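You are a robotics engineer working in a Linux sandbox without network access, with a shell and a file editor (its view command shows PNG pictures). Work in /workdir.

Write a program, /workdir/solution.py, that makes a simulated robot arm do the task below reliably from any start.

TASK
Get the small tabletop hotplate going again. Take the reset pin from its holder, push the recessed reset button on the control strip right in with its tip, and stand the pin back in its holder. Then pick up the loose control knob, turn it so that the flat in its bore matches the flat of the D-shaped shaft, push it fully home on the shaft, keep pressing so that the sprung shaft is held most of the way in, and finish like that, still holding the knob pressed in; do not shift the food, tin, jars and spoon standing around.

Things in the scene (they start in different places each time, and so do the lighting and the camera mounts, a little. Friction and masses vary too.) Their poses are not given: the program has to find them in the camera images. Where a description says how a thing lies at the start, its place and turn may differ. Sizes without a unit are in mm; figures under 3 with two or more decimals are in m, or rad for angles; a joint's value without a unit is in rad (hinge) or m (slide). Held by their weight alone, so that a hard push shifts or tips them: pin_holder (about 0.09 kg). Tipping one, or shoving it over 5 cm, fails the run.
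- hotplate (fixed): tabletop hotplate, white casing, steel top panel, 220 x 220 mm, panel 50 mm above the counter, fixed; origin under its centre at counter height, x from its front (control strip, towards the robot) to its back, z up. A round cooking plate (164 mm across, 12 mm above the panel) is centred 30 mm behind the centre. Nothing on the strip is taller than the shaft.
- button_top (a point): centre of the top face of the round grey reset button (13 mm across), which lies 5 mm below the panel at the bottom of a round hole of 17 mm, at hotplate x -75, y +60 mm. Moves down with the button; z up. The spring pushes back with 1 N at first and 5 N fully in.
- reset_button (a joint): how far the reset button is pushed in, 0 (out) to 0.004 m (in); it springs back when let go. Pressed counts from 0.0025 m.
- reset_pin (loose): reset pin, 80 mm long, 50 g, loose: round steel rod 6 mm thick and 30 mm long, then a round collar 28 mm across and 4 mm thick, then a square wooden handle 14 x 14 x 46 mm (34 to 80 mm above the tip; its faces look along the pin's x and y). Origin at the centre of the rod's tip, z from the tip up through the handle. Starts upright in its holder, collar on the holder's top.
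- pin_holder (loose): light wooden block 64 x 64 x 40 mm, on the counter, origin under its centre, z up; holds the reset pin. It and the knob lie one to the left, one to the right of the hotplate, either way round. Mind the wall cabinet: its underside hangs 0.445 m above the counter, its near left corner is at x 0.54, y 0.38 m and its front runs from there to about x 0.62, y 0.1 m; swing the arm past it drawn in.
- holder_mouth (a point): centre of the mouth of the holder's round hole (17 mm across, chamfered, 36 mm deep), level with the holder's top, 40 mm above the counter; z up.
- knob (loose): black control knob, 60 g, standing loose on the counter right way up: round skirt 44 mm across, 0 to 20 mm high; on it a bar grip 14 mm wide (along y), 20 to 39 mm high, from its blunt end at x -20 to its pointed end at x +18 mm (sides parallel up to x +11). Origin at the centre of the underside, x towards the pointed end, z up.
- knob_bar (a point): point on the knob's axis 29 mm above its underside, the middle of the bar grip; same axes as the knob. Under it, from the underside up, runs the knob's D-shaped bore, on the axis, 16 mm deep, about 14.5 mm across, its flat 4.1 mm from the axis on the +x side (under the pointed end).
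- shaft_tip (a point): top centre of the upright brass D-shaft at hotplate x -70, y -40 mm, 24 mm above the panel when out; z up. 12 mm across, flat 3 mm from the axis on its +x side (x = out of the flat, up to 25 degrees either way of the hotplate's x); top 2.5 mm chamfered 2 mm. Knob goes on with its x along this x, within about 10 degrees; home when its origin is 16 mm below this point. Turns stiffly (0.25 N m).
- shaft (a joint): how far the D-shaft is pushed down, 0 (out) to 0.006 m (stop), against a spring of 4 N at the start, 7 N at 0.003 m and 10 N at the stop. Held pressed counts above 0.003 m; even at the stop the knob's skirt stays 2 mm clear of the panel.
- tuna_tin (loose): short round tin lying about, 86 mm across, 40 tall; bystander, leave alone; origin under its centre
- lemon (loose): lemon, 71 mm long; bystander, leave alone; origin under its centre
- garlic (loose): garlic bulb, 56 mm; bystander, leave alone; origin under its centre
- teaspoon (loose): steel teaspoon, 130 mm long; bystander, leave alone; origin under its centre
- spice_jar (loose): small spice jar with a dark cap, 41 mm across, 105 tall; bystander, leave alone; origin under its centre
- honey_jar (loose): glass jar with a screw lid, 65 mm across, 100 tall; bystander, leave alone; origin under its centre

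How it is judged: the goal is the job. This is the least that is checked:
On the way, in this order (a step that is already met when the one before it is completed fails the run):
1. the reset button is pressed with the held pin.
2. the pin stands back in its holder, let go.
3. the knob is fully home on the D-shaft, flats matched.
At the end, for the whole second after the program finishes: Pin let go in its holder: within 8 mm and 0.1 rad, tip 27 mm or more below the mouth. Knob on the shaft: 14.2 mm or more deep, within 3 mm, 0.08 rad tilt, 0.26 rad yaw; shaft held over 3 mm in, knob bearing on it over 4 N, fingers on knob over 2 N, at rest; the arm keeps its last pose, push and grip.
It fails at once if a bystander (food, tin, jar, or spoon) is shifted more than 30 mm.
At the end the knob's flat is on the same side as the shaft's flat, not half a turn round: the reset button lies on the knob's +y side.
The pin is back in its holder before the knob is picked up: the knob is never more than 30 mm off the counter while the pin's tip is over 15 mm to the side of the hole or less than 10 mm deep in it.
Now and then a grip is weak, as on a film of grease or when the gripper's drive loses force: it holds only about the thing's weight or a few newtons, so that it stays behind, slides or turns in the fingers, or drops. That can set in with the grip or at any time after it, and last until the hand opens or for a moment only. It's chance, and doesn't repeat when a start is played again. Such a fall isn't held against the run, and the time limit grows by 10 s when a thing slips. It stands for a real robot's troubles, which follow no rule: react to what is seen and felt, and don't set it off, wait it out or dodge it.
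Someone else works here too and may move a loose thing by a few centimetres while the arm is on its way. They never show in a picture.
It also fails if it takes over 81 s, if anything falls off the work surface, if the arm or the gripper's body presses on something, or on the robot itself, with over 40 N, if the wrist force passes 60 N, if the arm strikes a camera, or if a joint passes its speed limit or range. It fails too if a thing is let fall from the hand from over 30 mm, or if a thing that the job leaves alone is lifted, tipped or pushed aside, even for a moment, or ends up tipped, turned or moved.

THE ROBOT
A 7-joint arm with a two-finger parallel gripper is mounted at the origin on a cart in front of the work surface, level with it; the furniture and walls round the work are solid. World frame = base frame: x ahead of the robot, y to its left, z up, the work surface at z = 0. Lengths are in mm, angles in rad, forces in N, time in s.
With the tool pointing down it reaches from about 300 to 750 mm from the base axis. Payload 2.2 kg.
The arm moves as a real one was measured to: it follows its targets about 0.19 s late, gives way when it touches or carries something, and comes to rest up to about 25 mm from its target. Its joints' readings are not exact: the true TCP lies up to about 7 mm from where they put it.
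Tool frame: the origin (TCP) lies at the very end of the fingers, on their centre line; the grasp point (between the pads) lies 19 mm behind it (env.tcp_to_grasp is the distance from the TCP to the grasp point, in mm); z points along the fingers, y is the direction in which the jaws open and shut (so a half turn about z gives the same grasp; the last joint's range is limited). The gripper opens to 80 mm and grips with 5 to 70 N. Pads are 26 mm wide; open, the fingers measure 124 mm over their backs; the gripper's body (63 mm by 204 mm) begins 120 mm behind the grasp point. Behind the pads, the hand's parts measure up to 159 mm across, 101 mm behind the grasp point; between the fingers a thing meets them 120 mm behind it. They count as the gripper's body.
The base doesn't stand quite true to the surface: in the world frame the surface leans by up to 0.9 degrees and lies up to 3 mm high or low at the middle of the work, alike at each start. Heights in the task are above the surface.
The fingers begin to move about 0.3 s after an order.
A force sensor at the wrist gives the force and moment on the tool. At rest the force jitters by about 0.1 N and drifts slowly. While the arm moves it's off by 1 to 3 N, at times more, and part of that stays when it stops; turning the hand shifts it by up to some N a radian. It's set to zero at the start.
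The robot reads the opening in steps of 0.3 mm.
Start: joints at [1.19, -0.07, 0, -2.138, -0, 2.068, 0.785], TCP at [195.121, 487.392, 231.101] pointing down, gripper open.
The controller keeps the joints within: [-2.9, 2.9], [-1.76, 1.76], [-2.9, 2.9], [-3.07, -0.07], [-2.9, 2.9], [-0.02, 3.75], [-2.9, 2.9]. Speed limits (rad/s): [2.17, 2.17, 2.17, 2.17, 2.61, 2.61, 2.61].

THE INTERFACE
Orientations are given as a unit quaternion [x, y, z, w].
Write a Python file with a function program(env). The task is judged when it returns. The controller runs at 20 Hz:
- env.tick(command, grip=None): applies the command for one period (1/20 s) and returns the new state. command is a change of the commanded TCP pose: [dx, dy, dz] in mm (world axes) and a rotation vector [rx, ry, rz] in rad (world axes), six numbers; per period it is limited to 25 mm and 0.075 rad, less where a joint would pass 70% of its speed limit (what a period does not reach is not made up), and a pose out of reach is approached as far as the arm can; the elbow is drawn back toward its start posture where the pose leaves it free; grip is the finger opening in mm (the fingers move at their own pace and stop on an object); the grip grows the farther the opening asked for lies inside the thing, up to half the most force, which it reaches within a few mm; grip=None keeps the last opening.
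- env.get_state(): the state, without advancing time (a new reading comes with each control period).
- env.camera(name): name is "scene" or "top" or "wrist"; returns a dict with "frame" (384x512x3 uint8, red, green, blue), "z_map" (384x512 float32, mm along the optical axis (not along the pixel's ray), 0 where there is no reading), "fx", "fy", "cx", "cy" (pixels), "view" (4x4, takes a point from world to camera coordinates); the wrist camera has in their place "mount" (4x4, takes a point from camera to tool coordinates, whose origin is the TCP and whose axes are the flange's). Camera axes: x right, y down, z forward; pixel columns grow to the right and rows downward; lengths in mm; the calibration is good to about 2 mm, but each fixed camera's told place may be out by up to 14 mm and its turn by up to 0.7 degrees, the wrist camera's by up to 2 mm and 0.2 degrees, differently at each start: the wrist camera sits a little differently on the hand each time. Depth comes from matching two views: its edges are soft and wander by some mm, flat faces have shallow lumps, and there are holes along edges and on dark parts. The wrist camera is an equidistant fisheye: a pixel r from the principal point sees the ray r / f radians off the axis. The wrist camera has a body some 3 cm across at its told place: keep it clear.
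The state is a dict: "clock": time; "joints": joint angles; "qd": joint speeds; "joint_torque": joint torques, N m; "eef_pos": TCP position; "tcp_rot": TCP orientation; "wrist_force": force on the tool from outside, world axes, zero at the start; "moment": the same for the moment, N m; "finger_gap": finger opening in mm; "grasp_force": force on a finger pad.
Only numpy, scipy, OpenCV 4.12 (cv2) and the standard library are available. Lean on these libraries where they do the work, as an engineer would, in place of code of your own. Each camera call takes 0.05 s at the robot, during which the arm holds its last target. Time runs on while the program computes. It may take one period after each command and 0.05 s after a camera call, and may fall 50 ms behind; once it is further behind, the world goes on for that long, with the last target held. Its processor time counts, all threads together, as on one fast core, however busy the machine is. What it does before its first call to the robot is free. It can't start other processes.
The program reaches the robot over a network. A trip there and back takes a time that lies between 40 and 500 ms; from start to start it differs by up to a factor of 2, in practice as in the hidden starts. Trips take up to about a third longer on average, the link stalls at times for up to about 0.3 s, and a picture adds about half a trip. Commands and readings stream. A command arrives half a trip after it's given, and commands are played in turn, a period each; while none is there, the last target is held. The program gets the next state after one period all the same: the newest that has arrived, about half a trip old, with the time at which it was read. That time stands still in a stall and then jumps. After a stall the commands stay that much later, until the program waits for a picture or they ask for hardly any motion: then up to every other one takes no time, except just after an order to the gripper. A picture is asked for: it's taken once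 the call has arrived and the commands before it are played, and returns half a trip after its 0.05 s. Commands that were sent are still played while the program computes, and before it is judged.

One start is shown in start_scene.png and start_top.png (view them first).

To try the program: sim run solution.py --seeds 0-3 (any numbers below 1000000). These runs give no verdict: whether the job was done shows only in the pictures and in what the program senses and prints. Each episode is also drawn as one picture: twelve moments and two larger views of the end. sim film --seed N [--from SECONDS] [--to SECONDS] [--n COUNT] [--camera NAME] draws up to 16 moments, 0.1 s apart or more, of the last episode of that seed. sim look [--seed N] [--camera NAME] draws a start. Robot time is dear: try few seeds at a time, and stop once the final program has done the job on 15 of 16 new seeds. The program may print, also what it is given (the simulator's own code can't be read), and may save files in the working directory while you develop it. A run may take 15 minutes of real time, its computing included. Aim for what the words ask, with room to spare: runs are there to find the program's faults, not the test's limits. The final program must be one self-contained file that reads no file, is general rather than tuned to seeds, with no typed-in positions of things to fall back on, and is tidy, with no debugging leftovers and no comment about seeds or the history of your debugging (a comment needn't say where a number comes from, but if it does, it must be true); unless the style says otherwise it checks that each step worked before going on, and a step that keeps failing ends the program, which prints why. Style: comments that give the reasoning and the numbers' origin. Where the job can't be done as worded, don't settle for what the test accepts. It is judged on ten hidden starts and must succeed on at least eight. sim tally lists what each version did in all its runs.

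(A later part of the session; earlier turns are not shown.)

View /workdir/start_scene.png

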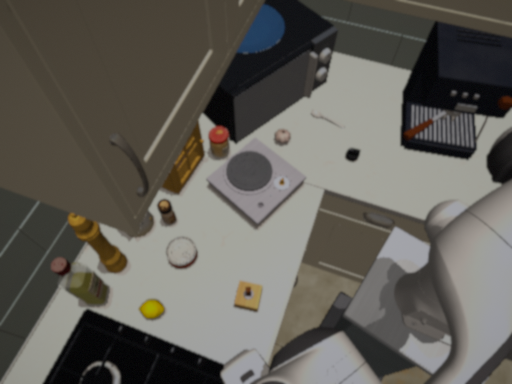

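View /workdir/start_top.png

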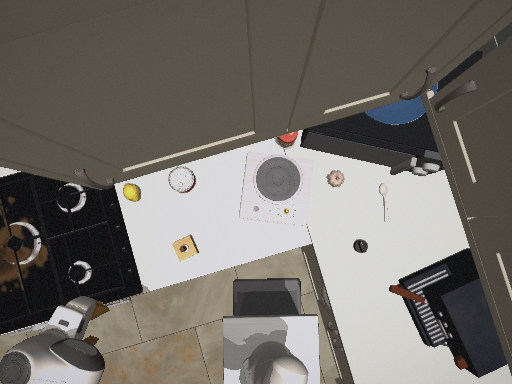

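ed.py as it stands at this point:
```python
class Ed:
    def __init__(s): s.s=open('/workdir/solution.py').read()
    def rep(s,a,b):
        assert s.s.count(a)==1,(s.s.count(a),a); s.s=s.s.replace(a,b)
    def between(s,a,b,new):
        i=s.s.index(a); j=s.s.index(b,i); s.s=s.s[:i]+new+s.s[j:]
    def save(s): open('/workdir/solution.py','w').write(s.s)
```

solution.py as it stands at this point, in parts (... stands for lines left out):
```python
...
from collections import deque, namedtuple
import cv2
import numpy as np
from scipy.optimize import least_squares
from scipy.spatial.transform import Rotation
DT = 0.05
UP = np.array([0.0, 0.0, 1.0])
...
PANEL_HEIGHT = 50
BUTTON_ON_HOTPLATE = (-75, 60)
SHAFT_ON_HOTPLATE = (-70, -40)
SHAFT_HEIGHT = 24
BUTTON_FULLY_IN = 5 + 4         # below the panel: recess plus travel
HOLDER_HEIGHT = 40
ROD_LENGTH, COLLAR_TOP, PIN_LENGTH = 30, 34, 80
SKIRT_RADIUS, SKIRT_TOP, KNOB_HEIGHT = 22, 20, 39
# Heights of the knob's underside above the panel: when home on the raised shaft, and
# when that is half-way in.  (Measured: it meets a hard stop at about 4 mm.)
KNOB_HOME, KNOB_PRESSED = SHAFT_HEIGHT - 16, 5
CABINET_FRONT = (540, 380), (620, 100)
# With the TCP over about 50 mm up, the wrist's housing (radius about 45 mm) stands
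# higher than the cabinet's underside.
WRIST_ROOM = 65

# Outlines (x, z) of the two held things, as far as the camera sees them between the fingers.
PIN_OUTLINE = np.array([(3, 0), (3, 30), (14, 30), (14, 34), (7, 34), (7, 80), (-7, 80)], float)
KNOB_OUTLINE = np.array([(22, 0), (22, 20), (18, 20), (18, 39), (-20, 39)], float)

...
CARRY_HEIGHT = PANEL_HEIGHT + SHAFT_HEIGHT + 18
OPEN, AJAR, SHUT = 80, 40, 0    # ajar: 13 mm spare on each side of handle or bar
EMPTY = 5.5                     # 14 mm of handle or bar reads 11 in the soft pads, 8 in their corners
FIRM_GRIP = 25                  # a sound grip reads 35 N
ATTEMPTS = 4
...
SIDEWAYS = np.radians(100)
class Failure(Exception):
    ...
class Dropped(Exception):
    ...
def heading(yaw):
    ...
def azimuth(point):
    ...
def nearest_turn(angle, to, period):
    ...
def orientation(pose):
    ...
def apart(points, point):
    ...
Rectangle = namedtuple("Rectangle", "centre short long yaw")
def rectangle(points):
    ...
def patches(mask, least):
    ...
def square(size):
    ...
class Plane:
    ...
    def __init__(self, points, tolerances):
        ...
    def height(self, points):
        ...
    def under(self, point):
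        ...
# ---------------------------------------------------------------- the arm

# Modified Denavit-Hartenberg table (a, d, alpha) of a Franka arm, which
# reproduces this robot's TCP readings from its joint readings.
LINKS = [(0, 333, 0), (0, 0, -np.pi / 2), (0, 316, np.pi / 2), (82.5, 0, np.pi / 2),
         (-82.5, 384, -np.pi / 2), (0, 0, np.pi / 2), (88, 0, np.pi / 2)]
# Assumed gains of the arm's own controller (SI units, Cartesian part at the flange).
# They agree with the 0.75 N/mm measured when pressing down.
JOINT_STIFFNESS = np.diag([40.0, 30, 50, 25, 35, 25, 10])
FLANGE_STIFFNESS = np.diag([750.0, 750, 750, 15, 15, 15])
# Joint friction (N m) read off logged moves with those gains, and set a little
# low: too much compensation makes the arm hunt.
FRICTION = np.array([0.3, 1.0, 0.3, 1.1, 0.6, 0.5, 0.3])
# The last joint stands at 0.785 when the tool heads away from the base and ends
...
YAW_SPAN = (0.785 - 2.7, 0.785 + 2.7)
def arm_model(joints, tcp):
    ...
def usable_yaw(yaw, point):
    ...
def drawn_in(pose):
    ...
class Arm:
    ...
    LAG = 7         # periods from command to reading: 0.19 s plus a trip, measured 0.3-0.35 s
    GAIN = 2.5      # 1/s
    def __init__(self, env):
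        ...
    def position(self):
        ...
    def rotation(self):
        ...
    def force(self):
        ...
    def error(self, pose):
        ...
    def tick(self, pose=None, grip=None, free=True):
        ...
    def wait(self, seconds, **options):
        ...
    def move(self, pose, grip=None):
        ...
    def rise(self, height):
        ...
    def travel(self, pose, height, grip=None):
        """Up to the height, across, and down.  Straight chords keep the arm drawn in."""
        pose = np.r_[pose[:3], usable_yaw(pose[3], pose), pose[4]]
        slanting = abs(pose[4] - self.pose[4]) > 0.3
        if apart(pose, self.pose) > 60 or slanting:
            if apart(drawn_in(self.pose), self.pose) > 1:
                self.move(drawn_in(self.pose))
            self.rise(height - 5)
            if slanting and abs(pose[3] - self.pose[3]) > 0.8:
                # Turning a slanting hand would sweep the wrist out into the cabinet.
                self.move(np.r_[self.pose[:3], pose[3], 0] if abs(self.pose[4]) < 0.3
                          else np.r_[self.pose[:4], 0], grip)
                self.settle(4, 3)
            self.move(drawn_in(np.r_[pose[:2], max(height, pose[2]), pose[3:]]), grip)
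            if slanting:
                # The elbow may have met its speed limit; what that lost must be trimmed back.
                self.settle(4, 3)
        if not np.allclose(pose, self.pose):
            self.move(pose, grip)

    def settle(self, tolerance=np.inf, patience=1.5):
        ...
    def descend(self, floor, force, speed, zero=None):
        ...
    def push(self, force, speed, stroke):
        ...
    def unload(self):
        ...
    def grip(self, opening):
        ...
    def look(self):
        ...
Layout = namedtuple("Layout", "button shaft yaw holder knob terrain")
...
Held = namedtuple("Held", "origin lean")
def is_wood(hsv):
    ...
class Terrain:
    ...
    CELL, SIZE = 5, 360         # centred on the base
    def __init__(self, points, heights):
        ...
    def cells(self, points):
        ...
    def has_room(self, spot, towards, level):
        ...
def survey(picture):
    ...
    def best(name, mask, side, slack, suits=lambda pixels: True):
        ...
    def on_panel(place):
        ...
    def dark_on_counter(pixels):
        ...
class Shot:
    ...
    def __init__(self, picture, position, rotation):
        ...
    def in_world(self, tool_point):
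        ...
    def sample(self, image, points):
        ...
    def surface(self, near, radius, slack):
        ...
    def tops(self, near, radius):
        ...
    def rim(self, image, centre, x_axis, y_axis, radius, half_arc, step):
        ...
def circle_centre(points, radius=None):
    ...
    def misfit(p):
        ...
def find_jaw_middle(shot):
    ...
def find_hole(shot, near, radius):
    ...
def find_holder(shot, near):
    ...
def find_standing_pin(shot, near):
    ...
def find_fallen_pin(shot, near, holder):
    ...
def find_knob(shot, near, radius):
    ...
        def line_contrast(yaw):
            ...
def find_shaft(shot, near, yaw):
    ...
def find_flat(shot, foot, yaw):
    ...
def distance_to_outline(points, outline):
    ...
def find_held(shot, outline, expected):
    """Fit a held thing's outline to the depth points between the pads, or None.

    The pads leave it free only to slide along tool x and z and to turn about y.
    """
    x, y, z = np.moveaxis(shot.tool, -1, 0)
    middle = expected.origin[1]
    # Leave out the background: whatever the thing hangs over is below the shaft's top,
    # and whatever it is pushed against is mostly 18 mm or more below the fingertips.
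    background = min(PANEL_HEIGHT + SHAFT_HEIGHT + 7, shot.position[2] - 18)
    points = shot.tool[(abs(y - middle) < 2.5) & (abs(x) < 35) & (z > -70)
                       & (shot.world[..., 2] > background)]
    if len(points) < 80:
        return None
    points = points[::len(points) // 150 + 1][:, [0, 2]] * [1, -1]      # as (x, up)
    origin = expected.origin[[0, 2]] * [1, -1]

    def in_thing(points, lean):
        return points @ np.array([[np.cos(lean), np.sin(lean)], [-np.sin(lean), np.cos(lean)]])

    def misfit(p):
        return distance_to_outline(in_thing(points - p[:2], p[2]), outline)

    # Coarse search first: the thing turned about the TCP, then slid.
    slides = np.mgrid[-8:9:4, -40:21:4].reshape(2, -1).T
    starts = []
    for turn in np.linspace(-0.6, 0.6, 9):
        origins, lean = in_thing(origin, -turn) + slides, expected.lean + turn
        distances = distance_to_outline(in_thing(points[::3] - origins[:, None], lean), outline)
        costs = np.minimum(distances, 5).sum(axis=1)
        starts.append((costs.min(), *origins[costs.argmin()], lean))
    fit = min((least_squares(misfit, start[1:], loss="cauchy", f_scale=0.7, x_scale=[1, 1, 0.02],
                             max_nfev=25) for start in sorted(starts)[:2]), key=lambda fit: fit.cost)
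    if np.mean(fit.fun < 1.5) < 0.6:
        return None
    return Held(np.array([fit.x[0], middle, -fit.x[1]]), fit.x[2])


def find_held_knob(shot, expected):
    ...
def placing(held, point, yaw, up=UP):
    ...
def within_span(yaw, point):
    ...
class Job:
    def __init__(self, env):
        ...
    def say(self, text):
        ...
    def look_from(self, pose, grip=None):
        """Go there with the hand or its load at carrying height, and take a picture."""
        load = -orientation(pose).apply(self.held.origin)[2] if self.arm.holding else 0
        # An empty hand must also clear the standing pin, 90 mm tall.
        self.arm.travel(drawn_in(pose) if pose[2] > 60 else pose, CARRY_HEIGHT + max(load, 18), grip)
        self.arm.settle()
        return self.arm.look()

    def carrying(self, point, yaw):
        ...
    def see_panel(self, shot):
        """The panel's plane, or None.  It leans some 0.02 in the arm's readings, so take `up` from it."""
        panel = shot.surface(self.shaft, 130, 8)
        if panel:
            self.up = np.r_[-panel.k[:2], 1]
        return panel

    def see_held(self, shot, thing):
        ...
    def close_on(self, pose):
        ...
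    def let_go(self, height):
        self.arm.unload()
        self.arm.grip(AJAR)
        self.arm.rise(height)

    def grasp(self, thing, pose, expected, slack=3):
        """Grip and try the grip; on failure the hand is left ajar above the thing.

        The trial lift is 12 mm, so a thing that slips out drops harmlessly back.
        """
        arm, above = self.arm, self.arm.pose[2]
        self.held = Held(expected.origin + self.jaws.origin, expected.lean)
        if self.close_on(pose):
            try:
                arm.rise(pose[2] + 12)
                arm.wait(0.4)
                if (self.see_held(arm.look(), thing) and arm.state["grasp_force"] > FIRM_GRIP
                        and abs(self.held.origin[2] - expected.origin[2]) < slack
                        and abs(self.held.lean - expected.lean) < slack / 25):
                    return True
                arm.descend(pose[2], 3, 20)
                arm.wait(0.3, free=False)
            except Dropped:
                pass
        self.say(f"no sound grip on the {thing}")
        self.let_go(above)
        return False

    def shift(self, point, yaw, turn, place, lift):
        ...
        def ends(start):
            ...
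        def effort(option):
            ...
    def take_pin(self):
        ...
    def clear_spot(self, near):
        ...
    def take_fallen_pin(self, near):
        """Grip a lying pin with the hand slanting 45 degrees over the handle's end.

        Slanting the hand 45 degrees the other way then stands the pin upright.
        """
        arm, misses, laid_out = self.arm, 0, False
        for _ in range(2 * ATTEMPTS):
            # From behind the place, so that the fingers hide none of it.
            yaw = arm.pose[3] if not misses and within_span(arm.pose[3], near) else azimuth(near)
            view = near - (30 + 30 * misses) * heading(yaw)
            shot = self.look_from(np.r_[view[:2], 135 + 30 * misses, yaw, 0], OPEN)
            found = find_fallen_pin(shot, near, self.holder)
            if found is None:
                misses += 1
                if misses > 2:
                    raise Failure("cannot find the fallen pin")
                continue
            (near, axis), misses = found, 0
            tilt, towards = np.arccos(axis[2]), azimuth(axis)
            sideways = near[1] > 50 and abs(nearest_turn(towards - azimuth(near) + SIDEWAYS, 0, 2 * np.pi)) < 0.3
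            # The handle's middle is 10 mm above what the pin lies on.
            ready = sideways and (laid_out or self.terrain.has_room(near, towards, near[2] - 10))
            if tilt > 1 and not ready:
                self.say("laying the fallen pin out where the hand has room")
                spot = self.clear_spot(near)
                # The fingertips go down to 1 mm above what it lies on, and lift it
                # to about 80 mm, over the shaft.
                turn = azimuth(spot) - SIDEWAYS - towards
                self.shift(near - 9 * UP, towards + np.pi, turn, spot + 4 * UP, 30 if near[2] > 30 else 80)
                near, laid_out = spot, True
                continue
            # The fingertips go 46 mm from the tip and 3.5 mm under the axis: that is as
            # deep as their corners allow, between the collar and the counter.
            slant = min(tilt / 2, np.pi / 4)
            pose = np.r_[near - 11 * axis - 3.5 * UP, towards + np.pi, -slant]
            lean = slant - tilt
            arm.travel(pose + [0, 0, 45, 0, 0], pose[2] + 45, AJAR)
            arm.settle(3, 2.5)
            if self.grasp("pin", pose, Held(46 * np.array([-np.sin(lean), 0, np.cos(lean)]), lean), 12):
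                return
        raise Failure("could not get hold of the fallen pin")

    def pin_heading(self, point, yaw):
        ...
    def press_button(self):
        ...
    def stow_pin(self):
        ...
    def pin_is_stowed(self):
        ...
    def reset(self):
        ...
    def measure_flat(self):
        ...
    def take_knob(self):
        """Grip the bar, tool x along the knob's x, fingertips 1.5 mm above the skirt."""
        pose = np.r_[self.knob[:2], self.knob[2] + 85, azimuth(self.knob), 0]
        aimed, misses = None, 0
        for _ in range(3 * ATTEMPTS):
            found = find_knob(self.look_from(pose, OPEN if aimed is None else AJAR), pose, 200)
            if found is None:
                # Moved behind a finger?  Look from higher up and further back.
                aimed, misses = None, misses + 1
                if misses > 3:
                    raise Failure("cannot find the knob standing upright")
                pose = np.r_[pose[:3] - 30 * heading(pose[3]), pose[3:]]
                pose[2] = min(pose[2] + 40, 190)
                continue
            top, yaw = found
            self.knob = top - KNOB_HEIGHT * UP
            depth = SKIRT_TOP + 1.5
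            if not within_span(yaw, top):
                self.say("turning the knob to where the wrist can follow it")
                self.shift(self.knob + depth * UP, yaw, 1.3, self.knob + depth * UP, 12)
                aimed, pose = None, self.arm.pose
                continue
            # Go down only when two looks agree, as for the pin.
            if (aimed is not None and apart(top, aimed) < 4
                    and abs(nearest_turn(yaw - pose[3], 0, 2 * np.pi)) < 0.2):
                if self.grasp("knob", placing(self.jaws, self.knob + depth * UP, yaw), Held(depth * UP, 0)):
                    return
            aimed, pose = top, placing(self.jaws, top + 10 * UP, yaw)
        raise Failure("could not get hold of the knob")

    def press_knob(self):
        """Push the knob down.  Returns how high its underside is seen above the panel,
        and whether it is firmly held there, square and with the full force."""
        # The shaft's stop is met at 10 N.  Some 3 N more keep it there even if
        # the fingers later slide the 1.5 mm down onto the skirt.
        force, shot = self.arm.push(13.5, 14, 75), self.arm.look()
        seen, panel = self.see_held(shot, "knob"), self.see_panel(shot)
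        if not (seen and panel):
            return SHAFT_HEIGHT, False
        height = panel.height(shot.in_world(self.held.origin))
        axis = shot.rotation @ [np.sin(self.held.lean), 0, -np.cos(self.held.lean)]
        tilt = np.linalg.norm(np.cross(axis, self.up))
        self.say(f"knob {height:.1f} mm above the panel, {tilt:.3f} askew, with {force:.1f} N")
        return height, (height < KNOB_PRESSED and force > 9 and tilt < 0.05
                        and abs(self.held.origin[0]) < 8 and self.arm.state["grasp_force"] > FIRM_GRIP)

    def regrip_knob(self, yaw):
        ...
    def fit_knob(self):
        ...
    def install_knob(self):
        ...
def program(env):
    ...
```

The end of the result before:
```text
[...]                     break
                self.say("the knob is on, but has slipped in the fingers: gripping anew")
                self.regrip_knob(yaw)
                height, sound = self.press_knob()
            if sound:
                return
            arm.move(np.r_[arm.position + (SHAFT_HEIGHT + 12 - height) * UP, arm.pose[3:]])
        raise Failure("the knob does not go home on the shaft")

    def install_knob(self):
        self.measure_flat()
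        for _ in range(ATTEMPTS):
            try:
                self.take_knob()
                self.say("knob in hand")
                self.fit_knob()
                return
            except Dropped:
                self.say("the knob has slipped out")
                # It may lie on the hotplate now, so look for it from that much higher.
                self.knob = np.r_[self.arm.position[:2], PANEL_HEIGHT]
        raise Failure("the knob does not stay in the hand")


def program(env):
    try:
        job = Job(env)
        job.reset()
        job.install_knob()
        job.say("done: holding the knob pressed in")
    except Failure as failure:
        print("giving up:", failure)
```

```bash
cd /workdir; python3 - <<'E'
from ed import Ed
e=Ed()
e.rep("np.mean(fit.fun < 1.5) < 0.6:","np.mean(fit.fun < 1.5) < 0.5:       # good fits score 0.7 to 1")
e.rep('''        if not np.allclose(pose, self.pose):
''','''        elif pose[2] > self.pose[2] + 15:       # come clear before moving aside
            self.rise(pose[2])
        if not np.allclose(pose, self.pose):
''')
e.rep("# They agree with the 0.75 N/mm measured when pressing down.","# They give 0.9 N/mm for pressing down, where about 0.75 was measured.")
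e.rep("# With the TCP over about 50 mm up, the wrist's housing (radius about 45 mm) stands\n# higher than the cabinet's underside.","# With the TCP over about 50 mm up, the wrist's housing stands higher than the cabinet's\n# underside.  Its radius is taken as 45 mm; the rest is margin.")
e.rep('''            sideways = near[1] > 50 and abs(nearest_turn(towards - azimuth(near) + SIDEWAYS, 0, 2 * np.pi)) < 0.3
''','''            askew = nearest_turn(towards - azimuth(near) + SIDEWAYS, 0, 2 * np.pi)
''')
e.rep("ready = sideways and (laid_out or self.terrain.has_room(near, towards, near[2] - 10))","ready = (near[1] > 50 and abs(askew) < 0.3\n                     and (laid_out or self.terrain.has_room(near, towards, near[2] - 10)))")
e.rep('''                # The fingertips go down to 1 mm above what it lies on, and lift it
                # to about 80 mm, over the shaft.
                turn = azimuth(spot) - SIDEWAYS - towards
                self.shift(near - 9 * UP, towards + np.pi, turn, spot + 4 * UP, 30 if near[2] > 30 else 80)
''','''                turn = azimuth(spot) - SIDEWAYS - towards
                # The fingertips go down to 1 mm above what it lies on (hotplate or
                # counter), and lift it to about 80 mm, over the shaft.
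                lift = 30 if near[2] > 30 else 80
                self.shift(near - 9 * UP, towards + np.pi, turn, spot + 4 * UP, lift)
''')
e.rep('''            if self.grasp("pin", pose, Held(46 * np.array([-np.sin(lean), 0, np.cos(lean)]), lean), 12):''','''            expected = Held(46 * np.array([-np.sin(lean), 0, np.cos(lean)]), lean)
            if self.grasp("pin", pose, expected, slack=12):''')
e.rep('''                if self.grasp("knob", placing(self.jaws, self.knob + depth * UP, yaw), Held(depth * UP, 0)):''','''                grip = placing(self.jaws, self.knob + depth * UP, yaw)
                if self.grasp("knob", grip, Held(depth * UP, 0)):''')
e.rep('''        The trial lift is 12 mm, so a thing that slips out drops harmlessly back.
''','''        The trial lift is 12 mm, so a thing that slips out drops harmlessly back.  It may
        sit `slack` off its expected depth, and lean by as much over 25 mm of pad.
''')
e.rep('''        """The panel's plane, or None.  It leans some 0.02 in the arm's readings, so take `up` from it."""''','''        """The panel's plane, or None.  It defines `up`: in the arm's readings it leans by 0.02."""''')
e.rep('''        # An empty hand must also clear the standing pin, 90 mm tall.
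        self.arm.travel(drawn_in(pose) if pose[2] > 60 else pose, CARRY_HEIGHT + max(load, 18), grip)''','''        if pose[2] > 60:        # lower down, the wrist passes under the cabinet
            pose = drawn_in(pose)
        # An empty hand must also clear the standing pin, 90 mm tall.
        self.arm.travel(pose, CARRY_HEIGHT + max(load, 18), grip)''')
e.rep('''        return height, (height < KNOB_PRESSED and force > 9''','''        # Sound fits read under 0.03 askew; the task allows 0.08.
        return height, (height < KNOB_PRESSED and force > 9''')
e.save()
E
awk 'length>108' solution.py; python3 -m pyflakes solution.py 2>&1 | head; wc -l solution.py
S='s/(forces smoothed over 0.04 s; joint_speed as a share of its limit)//'; sim run solution.py --seeds 100-107 | sed "$S"
```

```text
        """A smooth straight move at up to 350 mm/s, 1 m/s2 and 1.2 rad/s, inside the controller's limits."""
1188 solution.py
seed 100: ran (49.09 s)
  peaks : {'wrist_N': 12.19, 'joint_speed': 0.4}
  printed:
     10.7 s  pin in hand
     17.9 s  pin tip 9.8 mm below the panel with 9.9 N
     25.2 s  pin tip 30.4 mm deep in the holder
     27.8 s  pin stands in its holder
     30.8 s  flat at 4 degrees to the hotplate
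     38.6 s  knob in hand
     47.7 s  knob 3.8 mm above the panel, 0.004 askew, with 13.0 N
     47.7 s  done: holding the knob pressed in
seed 101: ran (46.25 s, 0.05 s of it while the program computed)
  peaks : {'wrist_N': 11.7, 'joint_speed': 0.42}
  printed:
      7.9 s  pin in hand
     15.1 s  pin tip 9.4 mm below the panel with 9.5 N
     22.1 s  pin tip 30.1 mm deep in the holder
     24.3 s  pin stands in its holder
     27.7 s  flat at -10 degrees to the hotplate
     36.1 s  knob in hand
     44.9 s  knob 3.9 mm above the panel, 0.006 askew, with 12.5 N
     44.9 s  done: holding the knob pressed in
seed 102: ran (47.03 s)
  peaks : {'wrist_N': 13.54, 'joint_speed': 0.44}; upsets: ['knob was moved 26 mm at 28.4 s']
  printed:
      8.0 s  pin in hand
     15.3 s  pin tip 9.9 mm below the panel with 10.3 N
     22.0 s  pin tip 30.5 mm deep in the holder
     24.6 s  pin stands in its holder
     27.5 s  flat at -14 degrees to the hotplate
     35.2 s  knob in hand
     45.7 s  knob 3.7 mm above the panel, 0.010 askew, with 13.7 N
     45.7 s  done: holding the knob pressed in
seed 103: ran (52.78 s)
  peaks : {'wrist_N': 12.21, 'joint_speed': 0.46}; upsets: ['knob was moved 18 mm at 34.2 s']
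  printed:
     11.7 s  pin in hand
     20.1 s  pin tip 9.8 mm below the panel with 11.0 N
     27.4 s  pin tip 30.5 mm deep in the holder
     29.6 s  pin stands in its holder
     32.8 s  flat at -19 degrees to the hotplate
     41.8 s  knob in hand
     51.4 s  knob 3.7 mm above the panel, 0.001 askew, with 12.6 N
     51.4 s  done: holding the knob pressed in
seed 104: ran (57.58 s, 0.05 s of it while the program computed)
  peaks : {'wrist_N': 12.73, 'joint_speed': 0.44}
  printed:
     10.1 s  pin in hand
     17.4 s  pin tip 9.4 mm below the panel with 9.4 N
     25.1 s  pin tip 30.0 mm deep in the holder
     27.7 s  pin stands in its holder
     30.7 s  flat at -11 degrees to the hotplate
     40.3 s  no sound grip on the knob
     46.1 s  knob in hand
     56.2 s  knob 4.1 mm above the panel, 0.008 askew, with 12.9 N
     56.2 s  done: holding the knob pressed in
seed 105: ran (42.96 s)
  peaks : {'wrist_N': 11.26, 'joint_speed': 0.23}; upsets: ['knob was moved 29 mm at 26.6 s']
  printed:
      7.3 s  pin in hand
     13.4 s  pin tip 9.9 mm below the panel with 10.3 N
     20.1 s  pin tip 30.1 mm deep in the holder
     22.9 s  pin stands in its holder
     25.7 s  flat at -16 degrees to the hotplate
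     33.2 s  knob in hand
     41.6 s  knob 3.7 mm above the panel, 0.008 askew, with 11.8 N
     41.6 s  done: holding the knob pressed in
seed 106: ran (49.63 s, 0.05 s of it while the program computed)
  peaks : {'wrist_N': 13.85, 'joint_speed': 0.3}
  printed:
      9.0 s  pin in hand
     17.1 s  pin tip 9.8 mm below the panel with 9.9 N
     24.1 s  pin tip 30.2 mm deep in the holder
     26.7 s  pin stands in its holder
     30.2 s  flat at -21 degrees to the hotplate
     38.7 s  knob in hand
     48.3 s  knob 3.7 mm above the panel, 0.028 askew, with 14.2 N
     48.3 s  done: holding the knob pressed in
seed 107: ran (47.98 s, 0.05 s of it while the program computed)
  peaks : {'wrist_N': 12.14, 'joint_speed': 0.66}
  printed:
      8.0 s  pin in hand
     15.0 s  pin tip 10.1 mm below the panel with 10.7 N
     22.7 s  pin tip 30.6 mm deep in the holder
     25.3 s  pin stands in its holder
     28.6 s  flat at -11 degrees to the hotplate
     37.2 s  knob in hand
     46.6 s  knob 3.7 mm above the panel, 0.006 askew, with 12.7 N
     46.6 s  done: holding the knob pressed in
seed 100 drawn, picture: /workdir/pics/film_69_100.png
seed 101 drawn, picture: /workdir/pics/film_69_101.png
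seed 102 drawn, picture: /workdir/pics/film_69_102.png
seed 103 drawn, picture: /workdir/pics/film_69_103.png
seed 104 drawn, picture: /workdir/pics/film_69_104.png
seed 105 drawn, picture: /workdir/pics/film_69_105.png
seed 106 drawn, picture: /workdir/pics/film_69_106.png
seed 107 drawn, picture: /workdir/pics/film_69_107.png
8 run
```

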